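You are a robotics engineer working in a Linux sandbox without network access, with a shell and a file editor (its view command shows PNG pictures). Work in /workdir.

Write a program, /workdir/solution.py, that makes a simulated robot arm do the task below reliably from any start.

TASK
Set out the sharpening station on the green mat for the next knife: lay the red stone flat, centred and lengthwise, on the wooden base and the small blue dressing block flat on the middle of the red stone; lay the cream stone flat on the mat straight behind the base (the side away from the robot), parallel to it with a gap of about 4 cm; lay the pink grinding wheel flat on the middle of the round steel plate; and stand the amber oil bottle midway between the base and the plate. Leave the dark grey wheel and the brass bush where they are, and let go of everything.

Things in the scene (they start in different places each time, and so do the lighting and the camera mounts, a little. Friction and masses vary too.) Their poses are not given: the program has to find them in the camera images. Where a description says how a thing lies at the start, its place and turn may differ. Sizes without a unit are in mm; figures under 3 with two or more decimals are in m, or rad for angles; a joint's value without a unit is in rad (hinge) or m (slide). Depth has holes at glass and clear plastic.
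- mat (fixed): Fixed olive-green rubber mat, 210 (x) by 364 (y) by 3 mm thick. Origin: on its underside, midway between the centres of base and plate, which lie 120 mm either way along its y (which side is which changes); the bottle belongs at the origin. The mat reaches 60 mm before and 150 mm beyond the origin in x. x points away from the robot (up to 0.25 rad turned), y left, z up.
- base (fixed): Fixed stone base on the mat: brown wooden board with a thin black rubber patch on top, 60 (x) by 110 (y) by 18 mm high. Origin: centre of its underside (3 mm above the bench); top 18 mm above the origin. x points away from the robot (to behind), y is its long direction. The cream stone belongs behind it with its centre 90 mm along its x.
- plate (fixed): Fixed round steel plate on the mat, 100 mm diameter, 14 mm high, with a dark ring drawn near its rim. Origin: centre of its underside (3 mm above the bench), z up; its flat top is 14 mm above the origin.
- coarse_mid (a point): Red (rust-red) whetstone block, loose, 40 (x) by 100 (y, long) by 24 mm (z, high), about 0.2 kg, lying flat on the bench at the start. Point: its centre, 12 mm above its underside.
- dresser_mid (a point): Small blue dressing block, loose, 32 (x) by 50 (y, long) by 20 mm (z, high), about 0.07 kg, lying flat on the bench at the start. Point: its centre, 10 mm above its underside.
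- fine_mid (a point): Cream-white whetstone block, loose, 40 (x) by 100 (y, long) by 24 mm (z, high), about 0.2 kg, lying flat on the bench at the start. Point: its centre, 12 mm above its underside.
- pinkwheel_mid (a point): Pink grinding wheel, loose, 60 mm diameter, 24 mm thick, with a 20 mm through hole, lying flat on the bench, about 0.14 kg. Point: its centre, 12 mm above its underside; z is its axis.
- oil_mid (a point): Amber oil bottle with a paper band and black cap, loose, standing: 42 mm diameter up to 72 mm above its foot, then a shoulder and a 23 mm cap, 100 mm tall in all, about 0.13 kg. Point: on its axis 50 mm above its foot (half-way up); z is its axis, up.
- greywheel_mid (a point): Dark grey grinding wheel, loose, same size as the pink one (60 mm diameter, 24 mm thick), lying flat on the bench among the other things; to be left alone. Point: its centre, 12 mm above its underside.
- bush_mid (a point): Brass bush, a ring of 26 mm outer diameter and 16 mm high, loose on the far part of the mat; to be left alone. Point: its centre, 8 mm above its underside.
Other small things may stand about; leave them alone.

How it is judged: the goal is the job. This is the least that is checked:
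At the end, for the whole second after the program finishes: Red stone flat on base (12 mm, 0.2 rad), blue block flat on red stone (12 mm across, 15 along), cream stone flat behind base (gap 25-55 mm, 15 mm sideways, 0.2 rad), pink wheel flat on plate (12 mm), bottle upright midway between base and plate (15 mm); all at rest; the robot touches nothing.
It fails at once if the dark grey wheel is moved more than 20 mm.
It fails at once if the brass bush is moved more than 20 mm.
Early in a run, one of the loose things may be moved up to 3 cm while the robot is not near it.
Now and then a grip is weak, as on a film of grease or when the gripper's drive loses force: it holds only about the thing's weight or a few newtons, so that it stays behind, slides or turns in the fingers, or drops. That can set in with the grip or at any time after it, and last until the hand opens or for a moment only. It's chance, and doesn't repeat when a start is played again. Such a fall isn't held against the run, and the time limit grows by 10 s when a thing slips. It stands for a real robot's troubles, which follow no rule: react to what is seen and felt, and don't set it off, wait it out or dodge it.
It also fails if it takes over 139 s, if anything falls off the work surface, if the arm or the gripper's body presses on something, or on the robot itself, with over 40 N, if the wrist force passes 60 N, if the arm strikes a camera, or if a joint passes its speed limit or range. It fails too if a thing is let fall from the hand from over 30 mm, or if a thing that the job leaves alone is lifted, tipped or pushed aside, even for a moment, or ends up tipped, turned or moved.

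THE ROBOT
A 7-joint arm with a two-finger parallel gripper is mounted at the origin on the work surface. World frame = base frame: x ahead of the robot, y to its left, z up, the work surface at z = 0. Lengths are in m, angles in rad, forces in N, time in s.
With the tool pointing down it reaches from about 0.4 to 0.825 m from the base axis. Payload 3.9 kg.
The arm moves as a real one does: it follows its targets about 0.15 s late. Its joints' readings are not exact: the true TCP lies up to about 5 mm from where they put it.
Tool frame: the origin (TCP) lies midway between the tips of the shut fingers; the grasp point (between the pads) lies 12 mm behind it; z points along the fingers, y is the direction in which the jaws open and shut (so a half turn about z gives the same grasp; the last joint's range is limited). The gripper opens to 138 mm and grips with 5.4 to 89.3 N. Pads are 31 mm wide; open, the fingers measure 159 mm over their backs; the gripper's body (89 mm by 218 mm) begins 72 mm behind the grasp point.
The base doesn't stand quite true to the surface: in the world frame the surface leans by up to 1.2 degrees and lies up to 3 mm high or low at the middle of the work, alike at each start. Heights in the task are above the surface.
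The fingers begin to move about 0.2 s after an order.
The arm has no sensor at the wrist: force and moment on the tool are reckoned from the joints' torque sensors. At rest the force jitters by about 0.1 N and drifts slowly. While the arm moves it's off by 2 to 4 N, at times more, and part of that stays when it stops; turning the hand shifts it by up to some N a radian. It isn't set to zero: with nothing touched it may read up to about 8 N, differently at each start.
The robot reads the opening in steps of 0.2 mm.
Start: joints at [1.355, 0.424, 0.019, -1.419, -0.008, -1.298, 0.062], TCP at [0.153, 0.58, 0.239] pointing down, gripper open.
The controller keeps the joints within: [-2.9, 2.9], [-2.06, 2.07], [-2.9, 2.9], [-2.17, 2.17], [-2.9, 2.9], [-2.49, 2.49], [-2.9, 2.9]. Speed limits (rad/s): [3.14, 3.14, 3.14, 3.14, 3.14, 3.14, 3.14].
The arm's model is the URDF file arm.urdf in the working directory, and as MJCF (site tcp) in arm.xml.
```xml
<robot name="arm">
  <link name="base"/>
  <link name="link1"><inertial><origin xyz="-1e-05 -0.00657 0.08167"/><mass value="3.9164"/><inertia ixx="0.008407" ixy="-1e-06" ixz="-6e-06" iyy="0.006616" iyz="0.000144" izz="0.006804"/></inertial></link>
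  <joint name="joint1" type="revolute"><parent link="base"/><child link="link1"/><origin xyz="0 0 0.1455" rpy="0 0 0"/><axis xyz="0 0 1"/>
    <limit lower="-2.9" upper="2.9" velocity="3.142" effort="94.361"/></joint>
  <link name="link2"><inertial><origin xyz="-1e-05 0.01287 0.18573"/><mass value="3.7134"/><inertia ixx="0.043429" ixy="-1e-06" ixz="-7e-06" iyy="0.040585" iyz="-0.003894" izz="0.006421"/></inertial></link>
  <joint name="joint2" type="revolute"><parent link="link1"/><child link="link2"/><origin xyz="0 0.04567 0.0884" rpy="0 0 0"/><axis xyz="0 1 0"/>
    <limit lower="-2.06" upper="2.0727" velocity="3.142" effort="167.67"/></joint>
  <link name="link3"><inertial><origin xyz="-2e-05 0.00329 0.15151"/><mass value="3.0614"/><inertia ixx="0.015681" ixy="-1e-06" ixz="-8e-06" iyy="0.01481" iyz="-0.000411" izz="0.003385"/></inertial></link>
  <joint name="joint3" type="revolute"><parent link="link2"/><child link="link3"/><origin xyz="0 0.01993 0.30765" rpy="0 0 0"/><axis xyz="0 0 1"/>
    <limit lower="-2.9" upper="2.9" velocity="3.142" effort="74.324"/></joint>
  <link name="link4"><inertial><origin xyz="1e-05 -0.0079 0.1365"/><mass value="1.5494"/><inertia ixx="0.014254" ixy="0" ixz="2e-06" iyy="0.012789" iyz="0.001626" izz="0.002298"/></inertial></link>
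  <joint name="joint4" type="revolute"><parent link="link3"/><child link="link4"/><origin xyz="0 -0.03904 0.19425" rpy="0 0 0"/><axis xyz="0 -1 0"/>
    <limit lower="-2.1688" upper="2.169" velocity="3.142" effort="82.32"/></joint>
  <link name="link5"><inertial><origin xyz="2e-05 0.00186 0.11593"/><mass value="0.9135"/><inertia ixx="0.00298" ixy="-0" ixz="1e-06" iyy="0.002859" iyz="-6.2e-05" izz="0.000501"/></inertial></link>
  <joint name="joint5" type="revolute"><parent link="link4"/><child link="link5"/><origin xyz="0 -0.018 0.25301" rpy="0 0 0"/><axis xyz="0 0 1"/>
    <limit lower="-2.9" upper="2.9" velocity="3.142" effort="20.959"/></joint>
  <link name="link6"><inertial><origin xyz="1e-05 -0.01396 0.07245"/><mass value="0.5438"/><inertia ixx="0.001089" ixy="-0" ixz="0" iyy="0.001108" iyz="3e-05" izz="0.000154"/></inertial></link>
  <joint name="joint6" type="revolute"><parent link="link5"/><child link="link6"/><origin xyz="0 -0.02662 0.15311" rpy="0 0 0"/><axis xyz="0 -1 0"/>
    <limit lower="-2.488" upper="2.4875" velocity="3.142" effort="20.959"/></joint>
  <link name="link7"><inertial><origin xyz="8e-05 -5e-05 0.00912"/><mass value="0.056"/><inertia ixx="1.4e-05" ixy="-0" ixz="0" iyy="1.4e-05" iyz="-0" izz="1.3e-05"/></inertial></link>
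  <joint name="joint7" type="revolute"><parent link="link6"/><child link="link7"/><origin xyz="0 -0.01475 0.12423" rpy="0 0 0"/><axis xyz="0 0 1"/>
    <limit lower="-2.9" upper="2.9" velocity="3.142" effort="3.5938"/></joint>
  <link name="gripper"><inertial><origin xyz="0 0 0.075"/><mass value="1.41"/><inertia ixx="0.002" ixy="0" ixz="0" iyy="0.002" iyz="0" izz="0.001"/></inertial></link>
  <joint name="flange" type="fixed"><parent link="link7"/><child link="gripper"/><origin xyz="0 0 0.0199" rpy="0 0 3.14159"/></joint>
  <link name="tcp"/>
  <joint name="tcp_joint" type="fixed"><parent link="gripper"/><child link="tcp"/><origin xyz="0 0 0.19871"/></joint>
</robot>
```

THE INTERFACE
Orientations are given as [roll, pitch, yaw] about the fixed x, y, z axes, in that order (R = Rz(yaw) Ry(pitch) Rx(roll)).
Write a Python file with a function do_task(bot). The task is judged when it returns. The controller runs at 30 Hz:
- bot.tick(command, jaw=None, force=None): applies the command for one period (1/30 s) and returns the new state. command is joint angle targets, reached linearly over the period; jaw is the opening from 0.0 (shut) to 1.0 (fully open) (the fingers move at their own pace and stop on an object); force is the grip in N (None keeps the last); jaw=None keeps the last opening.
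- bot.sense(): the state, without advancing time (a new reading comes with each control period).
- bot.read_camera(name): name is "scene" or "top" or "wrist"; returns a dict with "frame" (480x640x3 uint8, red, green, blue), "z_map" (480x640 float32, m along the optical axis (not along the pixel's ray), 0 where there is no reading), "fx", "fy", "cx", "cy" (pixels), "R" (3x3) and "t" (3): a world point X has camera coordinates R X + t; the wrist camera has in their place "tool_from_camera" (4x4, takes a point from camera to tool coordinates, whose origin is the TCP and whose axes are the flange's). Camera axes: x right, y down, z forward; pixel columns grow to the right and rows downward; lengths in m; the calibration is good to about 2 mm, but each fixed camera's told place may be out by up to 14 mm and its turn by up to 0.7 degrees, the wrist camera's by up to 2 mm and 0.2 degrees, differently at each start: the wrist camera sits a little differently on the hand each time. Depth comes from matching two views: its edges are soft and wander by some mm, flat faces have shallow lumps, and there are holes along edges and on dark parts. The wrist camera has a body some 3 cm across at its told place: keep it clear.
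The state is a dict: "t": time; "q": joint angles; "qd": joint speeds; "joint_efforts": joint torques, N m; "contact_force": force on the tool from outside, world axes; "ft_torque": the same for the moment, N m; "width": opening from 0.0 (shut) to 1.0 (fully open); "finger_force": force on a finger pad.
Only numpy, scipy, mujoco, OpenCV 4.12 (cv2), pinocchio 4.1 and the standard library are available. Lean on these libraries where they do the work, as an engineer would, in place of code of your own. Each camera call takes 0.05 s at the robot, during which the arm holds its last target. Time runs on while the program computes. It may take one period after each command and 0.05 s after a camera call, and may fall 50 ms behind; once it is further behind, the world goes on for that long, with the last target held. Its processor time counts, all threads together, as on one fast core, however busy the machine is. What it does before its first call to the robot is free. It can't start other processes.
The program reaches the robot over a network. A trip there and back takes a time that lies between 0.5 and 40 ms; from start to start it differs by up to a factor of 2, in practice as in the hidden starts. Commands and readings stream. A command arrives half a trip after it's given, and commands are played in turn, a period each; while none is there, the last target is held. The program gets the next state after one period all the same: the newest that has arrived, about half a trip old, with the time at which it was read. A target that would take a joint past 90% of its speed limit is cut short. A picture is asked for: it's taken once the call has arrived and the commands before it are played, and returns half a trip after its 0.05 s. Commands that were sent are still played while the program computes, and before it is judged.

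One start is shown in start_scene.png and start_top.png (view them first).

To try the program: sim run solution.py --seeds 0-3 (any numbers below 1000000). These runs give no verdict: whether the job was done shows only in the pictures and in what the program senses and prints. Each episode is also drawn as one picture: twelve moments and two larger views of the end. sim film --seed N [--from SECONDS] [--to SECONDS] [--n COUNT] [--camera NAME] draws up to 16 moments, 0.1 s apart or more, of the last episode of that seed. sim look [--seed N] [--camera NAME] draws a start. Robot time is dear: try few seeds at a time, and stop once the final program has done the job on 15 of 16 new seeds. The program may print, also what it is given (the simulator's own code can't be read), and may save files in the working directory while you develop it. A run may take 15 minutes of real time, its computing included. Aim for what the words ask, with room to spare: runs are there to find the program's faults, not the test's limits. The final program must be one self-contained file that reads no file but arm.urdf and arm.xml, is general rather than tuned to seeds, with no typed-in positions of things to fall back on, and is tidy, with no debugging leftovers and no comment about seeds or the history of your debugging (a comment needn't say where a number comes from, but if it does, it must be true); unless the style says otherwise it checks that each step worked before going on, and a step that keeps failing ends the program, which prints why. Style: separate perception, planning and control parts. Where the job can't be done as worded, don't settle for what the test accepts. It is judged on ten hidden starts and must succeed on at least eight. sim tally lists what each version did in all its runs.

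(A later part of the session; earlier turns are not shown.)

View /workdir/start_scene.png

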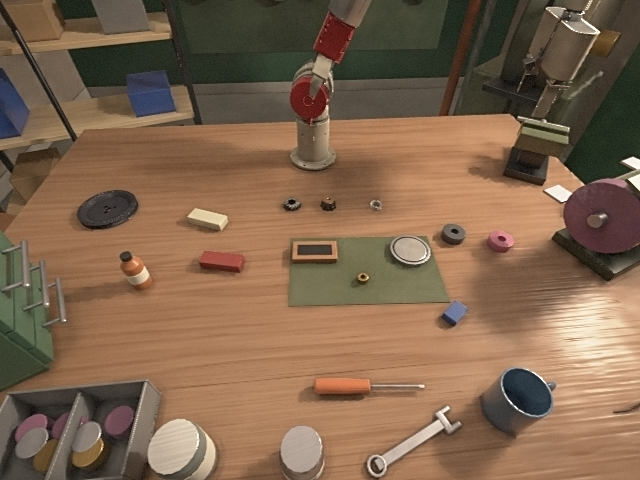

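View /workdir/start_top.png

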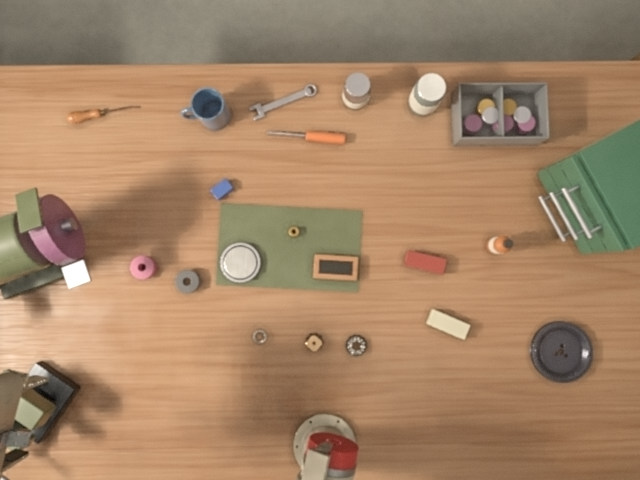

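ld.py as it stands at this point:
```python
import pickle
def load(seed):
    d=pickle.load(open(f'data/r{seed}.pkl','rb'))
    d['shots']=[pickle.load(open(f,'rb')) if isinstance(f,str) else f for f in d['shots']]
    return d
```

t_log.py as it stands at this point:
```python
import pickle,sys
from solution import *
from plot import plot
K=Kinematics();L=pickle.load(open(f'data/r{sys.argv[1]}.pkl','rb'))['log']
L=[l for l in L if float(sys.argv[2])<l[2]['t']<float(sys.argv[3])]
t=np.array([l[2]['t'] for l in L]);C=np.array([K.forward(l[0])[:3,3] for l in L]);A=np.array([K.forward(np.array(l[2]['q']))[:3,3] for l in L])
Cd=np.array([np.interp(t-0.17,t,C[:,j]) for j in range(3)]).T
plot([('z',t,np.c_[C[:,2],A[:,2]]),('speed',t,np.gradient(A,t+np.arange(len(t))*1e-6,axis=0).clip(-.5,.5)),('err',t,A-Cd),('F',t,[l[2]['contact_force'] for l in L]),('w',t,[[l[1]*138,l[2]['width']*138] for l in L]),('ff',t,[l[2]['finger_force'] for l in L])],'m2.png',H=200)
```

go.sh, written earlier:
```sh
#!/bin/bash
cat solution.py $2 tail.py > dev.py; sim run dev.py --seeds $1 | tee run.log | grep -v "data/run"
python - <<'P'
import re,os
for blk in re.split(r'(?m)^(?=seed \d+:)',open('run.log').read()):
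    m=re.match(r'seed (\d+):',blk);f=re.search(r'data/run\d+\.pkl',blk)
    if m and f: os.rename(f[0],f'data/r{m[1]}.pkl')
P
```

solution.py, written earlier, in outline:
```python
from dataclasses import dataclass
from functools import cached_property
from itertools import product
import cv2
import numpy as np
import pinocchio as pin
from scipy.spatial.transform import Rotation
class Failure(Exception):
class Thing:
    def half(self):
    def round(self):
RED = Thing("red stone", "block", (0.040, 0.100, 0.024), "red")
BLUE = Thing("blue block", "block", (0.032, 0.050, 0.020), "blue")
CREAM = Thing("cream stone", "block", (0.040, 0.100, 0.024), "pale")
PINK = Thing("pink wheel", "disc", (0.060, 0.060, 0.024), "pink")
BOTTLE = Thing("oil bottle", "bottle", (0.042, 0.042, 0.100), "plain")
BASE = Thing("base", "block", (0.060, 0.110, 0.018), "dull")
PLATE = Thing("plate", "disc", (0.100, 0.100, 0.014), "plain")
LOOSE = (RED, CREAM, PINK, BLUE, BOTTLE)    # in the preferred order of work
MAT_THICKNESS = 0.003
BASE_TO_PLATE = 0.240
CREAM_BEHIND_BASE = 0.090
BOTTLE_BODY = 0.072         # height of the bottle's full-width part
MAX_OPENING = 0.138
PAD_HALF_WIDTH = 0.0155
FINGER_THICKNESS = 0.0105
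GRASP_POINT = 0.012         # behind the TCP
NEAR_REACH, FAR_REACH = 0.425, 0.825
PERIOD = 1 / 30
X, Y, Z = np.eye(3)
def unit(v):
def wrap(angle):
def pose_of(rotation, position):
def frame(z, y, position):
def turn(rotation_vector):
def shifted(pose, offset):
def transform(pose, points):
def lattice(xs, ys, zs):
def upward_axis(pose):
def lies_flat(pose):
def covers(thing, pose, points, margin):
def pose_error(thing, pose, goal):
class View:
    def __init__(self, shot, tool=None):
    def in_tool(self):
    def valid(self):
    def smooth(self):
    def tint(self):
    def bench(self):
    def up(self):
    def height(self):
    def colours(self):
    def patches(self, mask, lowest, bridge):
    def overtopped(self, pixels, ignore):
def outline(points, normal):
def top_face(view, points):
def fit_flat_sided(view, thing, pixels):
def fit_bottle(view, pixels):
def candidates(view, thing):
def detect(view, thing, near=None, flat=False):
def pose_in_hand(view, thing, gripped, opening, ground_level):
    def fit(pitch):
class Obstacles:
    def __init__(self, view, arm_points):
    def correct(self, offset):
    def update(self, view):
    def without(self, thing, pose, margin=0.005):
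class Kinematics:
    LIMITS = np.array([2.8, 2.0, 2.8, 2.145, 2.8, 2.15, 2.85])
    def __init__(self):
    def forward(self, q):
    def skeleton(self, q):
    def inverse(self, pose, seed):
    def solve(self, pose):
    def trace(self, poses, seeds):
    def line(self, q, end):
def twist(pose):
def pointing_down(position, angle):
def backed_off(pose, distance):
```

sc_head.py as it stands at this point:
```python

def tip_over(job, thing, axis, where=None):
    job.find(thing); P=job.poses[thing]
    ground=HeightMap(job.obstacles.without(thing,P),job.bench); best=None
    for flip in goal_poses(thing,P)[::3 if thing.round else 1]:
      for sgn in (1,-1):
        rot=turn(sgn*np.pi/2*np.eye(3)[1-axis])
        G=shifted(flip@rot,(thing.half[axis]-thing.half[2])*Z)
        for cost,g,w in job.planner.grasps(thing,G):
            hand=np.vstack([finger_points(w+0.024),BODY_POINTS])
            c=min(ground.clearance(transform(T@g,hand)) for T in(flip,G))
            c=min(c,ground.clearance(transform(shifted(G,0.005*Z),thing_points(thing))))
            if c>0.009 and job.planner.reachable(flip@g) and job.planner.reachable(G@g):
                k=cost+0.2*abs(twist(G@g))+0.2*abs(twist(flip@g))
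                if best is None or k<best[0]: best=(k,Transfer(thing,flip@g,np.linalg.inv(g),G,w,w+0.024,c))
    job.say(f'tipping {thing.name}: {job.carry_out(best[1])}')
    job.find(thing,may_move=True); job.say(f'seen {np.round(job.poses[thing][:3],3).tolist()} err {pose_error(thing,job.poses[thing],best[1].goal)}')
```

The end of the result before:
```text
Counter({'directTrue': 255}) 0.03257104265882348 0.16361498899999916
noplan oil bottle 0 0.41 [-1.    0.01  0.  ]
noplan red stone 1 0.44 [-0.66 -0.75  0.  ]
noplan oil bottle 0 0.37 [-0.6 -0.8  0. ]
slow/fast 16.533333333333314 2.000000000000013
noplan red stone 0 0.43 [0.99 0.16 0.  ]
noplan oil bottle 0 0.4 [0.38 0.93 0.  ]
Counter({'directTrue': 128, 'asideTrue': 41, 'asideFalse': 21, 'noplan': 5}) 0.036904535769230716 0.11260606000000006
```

```bash
cd /workdir; sed -i 's/planner.grasps(/planner.righting_grasps(/' sc_head.py
cat sc_head.py > sc1.py; cat >> sc1.py <<'E'
def scenario(job):
    job.survey()
    for th,ax in ((RED,0),(BLUE,0),(CREAM,1)):
        try: tip_over(job,th,ax)
        except TypeError: job.say('cannot tip')
        job.set_out(th)
E
cat > sc2.py <<'E'

def scenario(job):
    bot=job.arm.bot; tick=bot.tick; st={'n':0,'done':set(),'thing':None,'open':0}
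    route=job.loaded_route; calls={}
    def lr(plan):
        calls[plan.thing]=calls.get(plan.thing,0)+1
        r=route(plan)
        if calls[plan.thing]==2 and plan.thing in (BOTTLE,PINK,BLUE): st['n']=int(len(r[1])*2.2)+8; job.say(f'will drop from tool z {job.planner.kinematics.forward(r[1][-1])[2,3]:.3f}')
        return r
    job.loaded_route=lr
    def t(q,jaw=None,force=None):
        if st['n']:
            st['n']-=1
            if st['n']==0: st['open']=6; st['w']=job.arm.state['width']+0.04
        if st['open']: st['open']-=1; jaw=st['w']
        return tick(q,jaw=jaw,force=force)
    bot.tick=t
    job.run()
E
./go.sh 11 sc1.py > o1.txt; cat o1.txt; ./go.sh 7,9 sc2.py
```

```text
seed 11: ran (103.92 s, 0.72 s of it while the program computed)
  peaks (forces smoothed over 0.04 s; joint_speed as a share of its limit): {'wrist_N': 10.4, 'joint_speed': 0.66}
  printed:
       7.7 s  cannot tip
      16.8 s  done touched [ 0.2 -0.   0.3] in hand [ 0.   0.  -0.5]
      18.9 s  the red stone is in place, within 1.3 mm and 0.009 rad
      33.3 s  done touched [-1.   0.4 -0.6] in hand [0. 0. 0.]
      34.7 s  tipping blue block: True
      37.8 s  seen [[-0.007, 0.811, -0.586, 0.638], [0.011, 0.586, 0.81, 0.308], [1.0, -0.001, -0.013, 0.014]] err (np.float64(0.004982303575905727), np.float64(0.026175055227681987))
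      48.0 s  done touched [-0.6  1.   2.9] in hand [0. 0. 0.]
      61.4 s  done touched [0.1 0.3 0.3] in hand [ 0.   0.  -0.5]
      63.3 s  the blue block is in place, within 3.8 mm and 0.018 rad
      80.6 s  done touched [-0.  -0.   4.1] in hand [0. 0. 0.]
      81.9 s  tipping cream stone: True
      84.6 s  seen [[-0.364, -0.012, 0.931, 0.563], [0.931, 0.01, 0.365, -0.423], [-0.014, 1.0, 0.008, 0.053]] err (np.float64(0.003428163193642852), np.float64(0.018256807187093462))
      97.9 s  done done [-0.1  0.1 -3.4] in hand [0. 0. 0.]
     102.5 s  the cream stone is in place, within 3.8 mm and 0.004 rad
seed 11 drawn, picture: /workdir/pics/film_26_11.png
1 run
seed 7: ran (38.64 s, 0.37 s of it while the program computed)
  peaks (forces smoothed over 0.04 s; joint_speed as a share of its limit): {'wrist_N': 15.54, 'joint_speed': 0.51}
  printed:
      16.9 s  done touched [0.1 0.2 0.8] in hand [ 0.   0.  -1.2]
      19.0 s  the red stone is in place, within 0.6 mm and 0.003 rad
      25.1 s  the cream stone slipped out of the hand
      26.7 s  the cream stone is not where expected
      32.5 s  the cream stone is not where expected
      33.6 s  the cream stone is not where expected
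      34.8 s  the cream stone is not where expected
      36.0 s  the cream stone is not where expected
      37.1 s  the cream stone is not where expected
      37.1 s  giving up: can't get a steady view of the cream stone
seed 9: ran (108.89 s, 1.02 s of it while the program computed)
  peaks (forces smoothed over 0.04 s; joint_speed as a share of its limit): {'wrist_N': 16.72, 'joint_speed': 0.65}
  printed:
      16.0 s  done touched [-0.1  0.2  0.3] in hand [ 0.   0.  -0.5]
      18.1 s  the red stone is in place, within 0.5 mm and 0.003 rad
      24.4 s  will drop from tool z 0.049
      27.5 s  the pink wheel slipped out of the hand
      37.8 s  done touched [0.  0.1 0.3] in hand [ 0.  0. -1.]
      39.9 s  the pink wheel is in place, within 2.4 mm and 0.001 rad
      53.4 s  done touched [0.5 0.2 0.4] in hand [ 0.   0.  -0.5]
      55.6 s  the cream stone is in place, within 1.0 mm and 0.004 rad
      62.4 s  will drop from tool z 0.073
      64.6 s  the blue block slipped out of the hand
      75.0 s  done touched [ 0.3 -0.2  1.2] in hand [-0.4  0.  -1.7]
      77.7 s  the blue block is in place, within 2.3 mm and 0.024 rad
      84.5 s  will drop from tool z 0.080
      87.2 s  the oil bottle slipped out of the hand
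      99.9 s  touched touched [-1.   1.2 11.5] in hand [0. 0. 0.]
     104.5 s  the oil bottle is in place, within 1.3 mm and 0.000 rad
     107.4 s  the station is set out
seed 7 drawn, picture: /workdir/pics/film_28_7.png
seed 9 drawn, picture: /workdir/pics/film_28_9.png
2 run
```

```bash
cd /workdir; cat > t_see.py <<'E'
import sys
from solution import *
from ld import load
np.set_printoptions(precision=3,suppress=True,linewidth=200)
K=Kinematics();d=load(sys.argv[1]);th=globals()[sys.argv[2]];out=[]
for n,c,st in d['shots']:
    if float(sys.argv[3])<=st['t']<=float(sys.argv[4]):
        v=View(c,K.forward(np.array(st['q'])) if n=='wrist' else None)
        print(round(st['t'],1),n,[(round(m*1000,1),p[:3,3],p[:3,2]) for m,p in sorted(candidates(v,th),key=lambda f:f[0])[:3]])
        im=cv2.applyColorMap(np.clip((v.height+0.005)/0.06*255,0,255).astype('u1'),cv2.COLORMAP_TURBO);im[~v.valid]=0
        im[~v.colours[th.colour]]//=3
        out.append(np.vstack([c['frame'][...,::-1],im]))
cv2.imwrite(sys.argv[5] if len(sys.argv)>5 else 'm.png',np.hstack(out[:3]))
E
python t_see.py 7 CREAM 26 34; python t_see.py 9 BOTTLE 87.5 93 m2.png; sim film --seed 9 --from 86 --to 102 --n 16
```

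View /workdir/m.png

View /workdir/m2.png

```text
26.7 wrist [(np.float64(17.9), array([ 0.382, -0.401,  0.014]), array([-0.015,  0.001,  1.   ])), (np.float64(36.1), array([ 0.368, -0.242,  0.051]), array([0.849, 0.528, 0.013])), (np.float64(47.6), array([ 0.551, -0.578,  0.037]), array([-0.356,  0.757, -0.548]))]
26.8 top [(np.float64(22.2), array([-0.034,  0.728,  0.029]), array([ 0.858, -0.513,  0.026])), (np.float64(43.1), array([0.062, 0.691, 0.068]), array([ 0.788, -0.616,  0.025])), (np.float64(44.9), array([ 0.583, -0.565,  0.026]), array([-0.383,  0.924, -0.018]))]
32.5 wrist [(np.float64(18.6), array([0.101, 0.651, 0.077]), array([ 0.983, -0.161,  0.089])), (np.float64(50.5), array([0.086, 0.72 , 0.106]), array([-0.815,  0.579, -0.017])), (np.float64(55.4), array([0.086, 0.72 , 0.114]), array([-0.011,  0.014,  1.   ]))]
32.5 top [(np.float64(3.4), array([ 0.395, -0.402,  0.009]), array([-0.024,  0.009,  1.   ])), (np.float64(21.0), array([-0.033,  0.726,  0.03 ]), array([ 0.797, -0.604,  0.025])), (np.float64(37.0), array([ 0.395, -0.402,  0.001]), array([-0.568,  0.823, -0.021]))]
33.6 wrist [(np.float64(33.1), array([0.103, 0.659, 0.077]), array([ 0.987, -0.159,  0.012])), (np.float64(50.6), array([0.085, 0.72 , 0.106]), array([-0.813,  0.582, -0.017])), (np.float64(55.2), array([0.085, 0.72 , 0.114]), array([-0.01 ,  0.014,  1.   ]))]
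33.7 top [(np.float64(4.5), array([ 0.395, -0.404,  0.009]), array([-0.024,  0.009,  1.   ])), (np.float64(24.3), array([-0.034,  0.73 ,  0.028]), array([ 0.775, -0.631,  0.025])), (np.float64(31.6), array([0.102, 0.653, 0.07 ]), array([ 0.979, -0.202,  0.025]))]
88.6 wrist [(np.float64(3.5), array([0.461, 0.015, 0.022]), array([ 0.409,  0.912, -0.036]))]
89.7 wrist [(np.float64(4.1), array([0.463, 0.014, 0.021]), array([ 0.409,  0.912, -0.037]))]
picture: /workdir/pics/part_0_9.png
```

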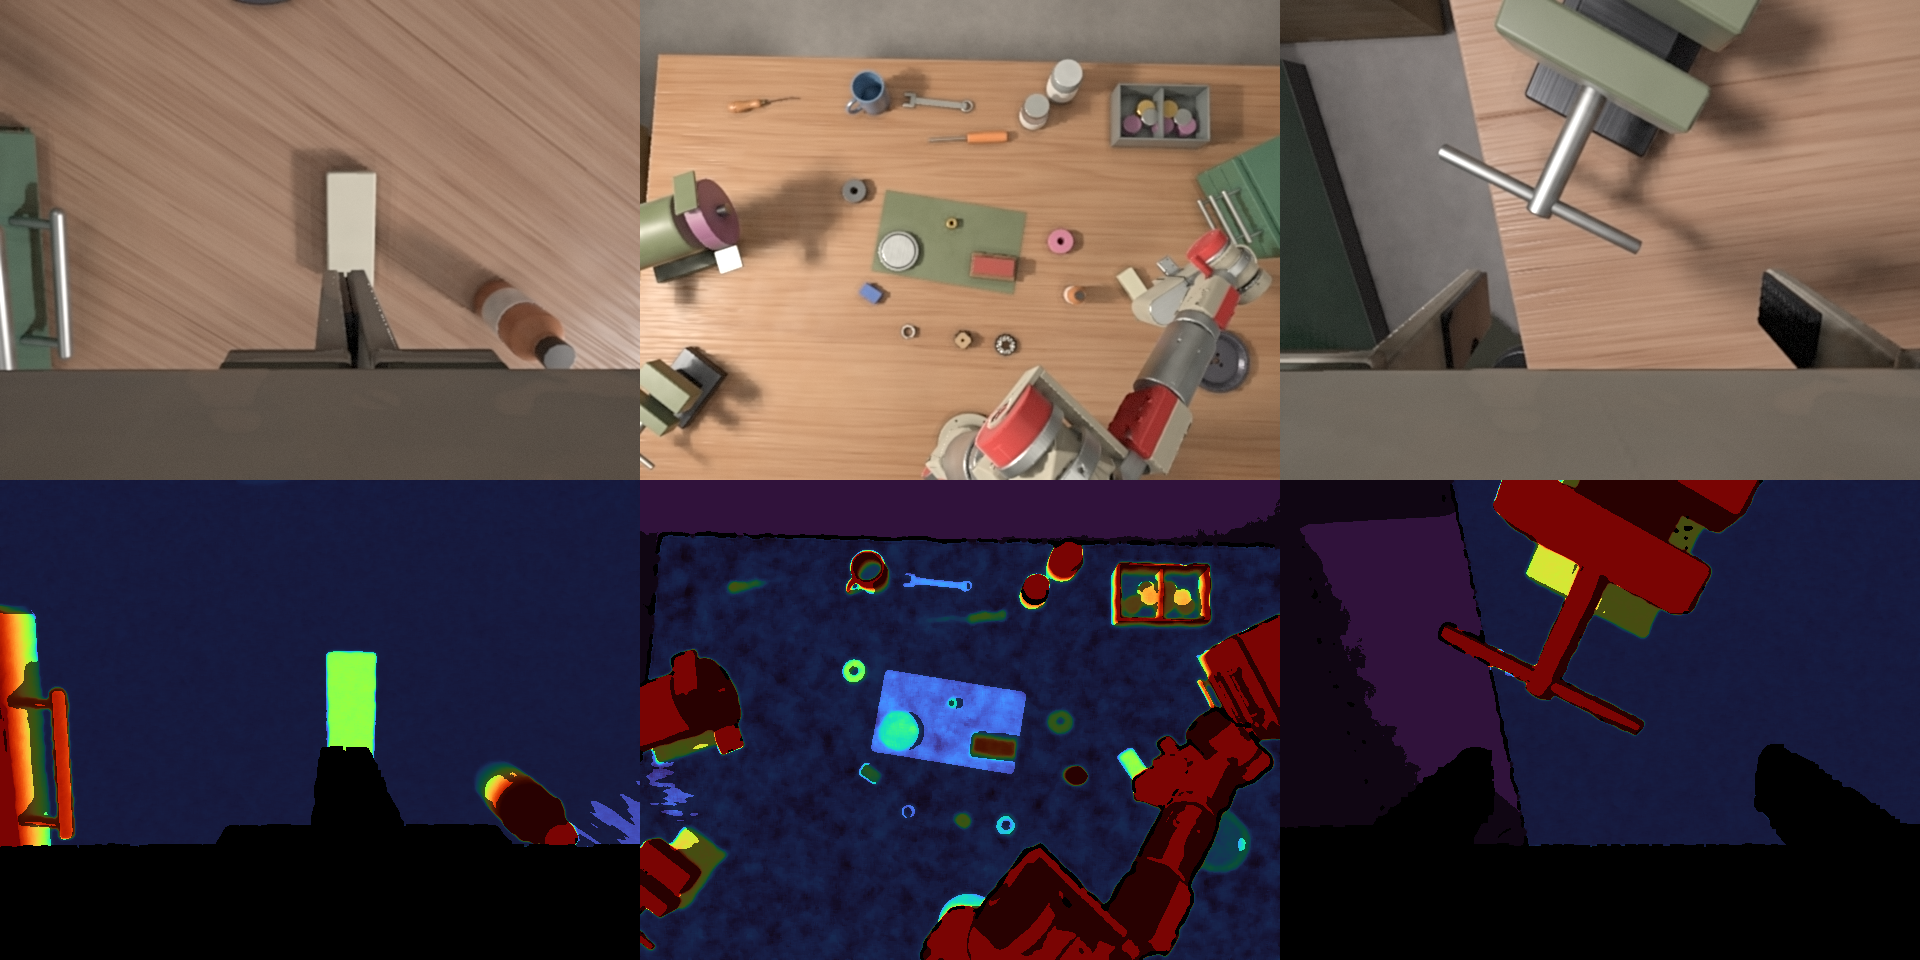

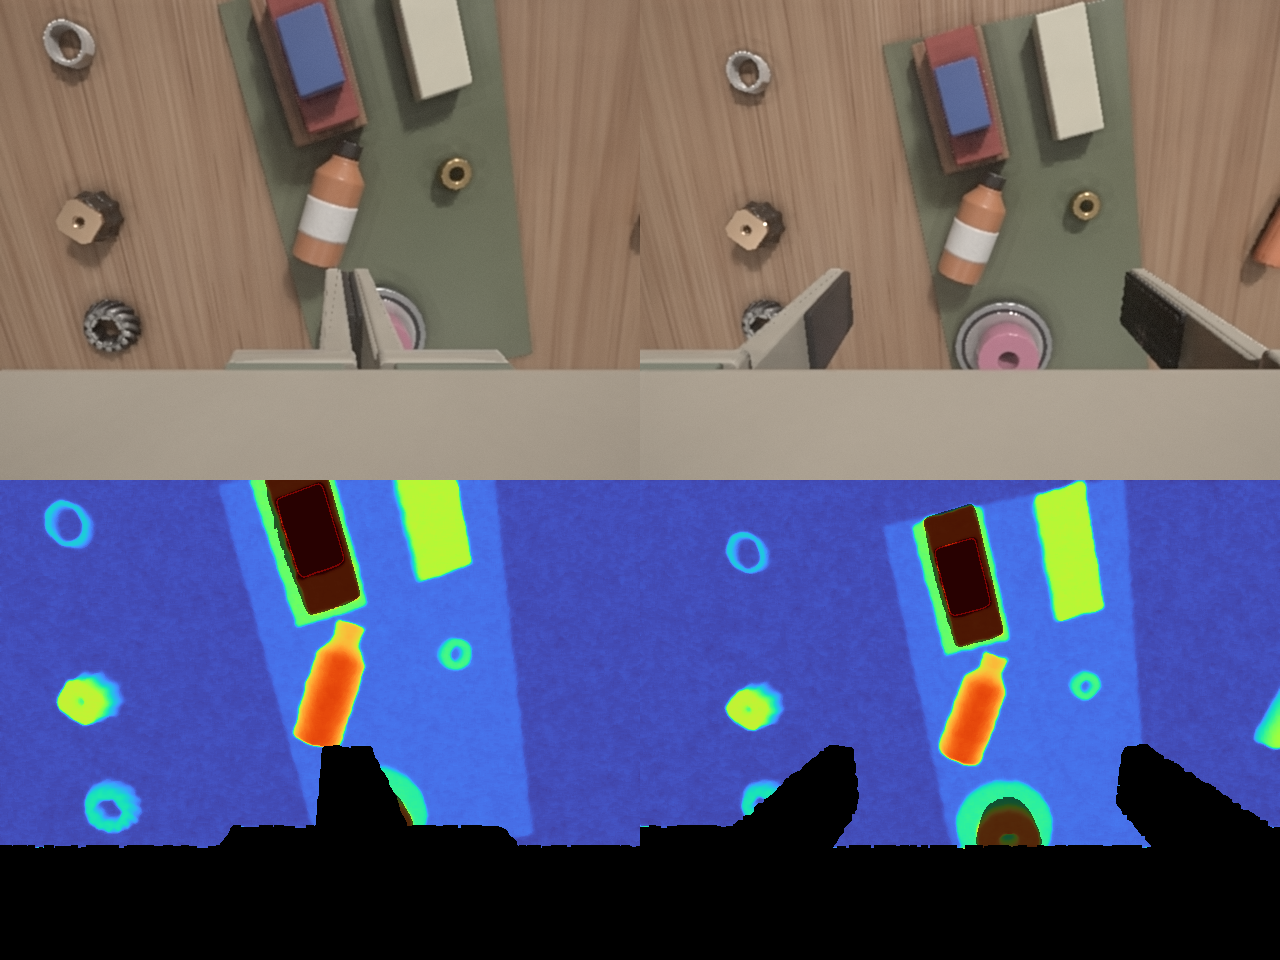

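```bash
cd /workdir; python t_log.py 9 88 104
```

View /workdir/pics/part_0_9.png

View /workdir/m2.png

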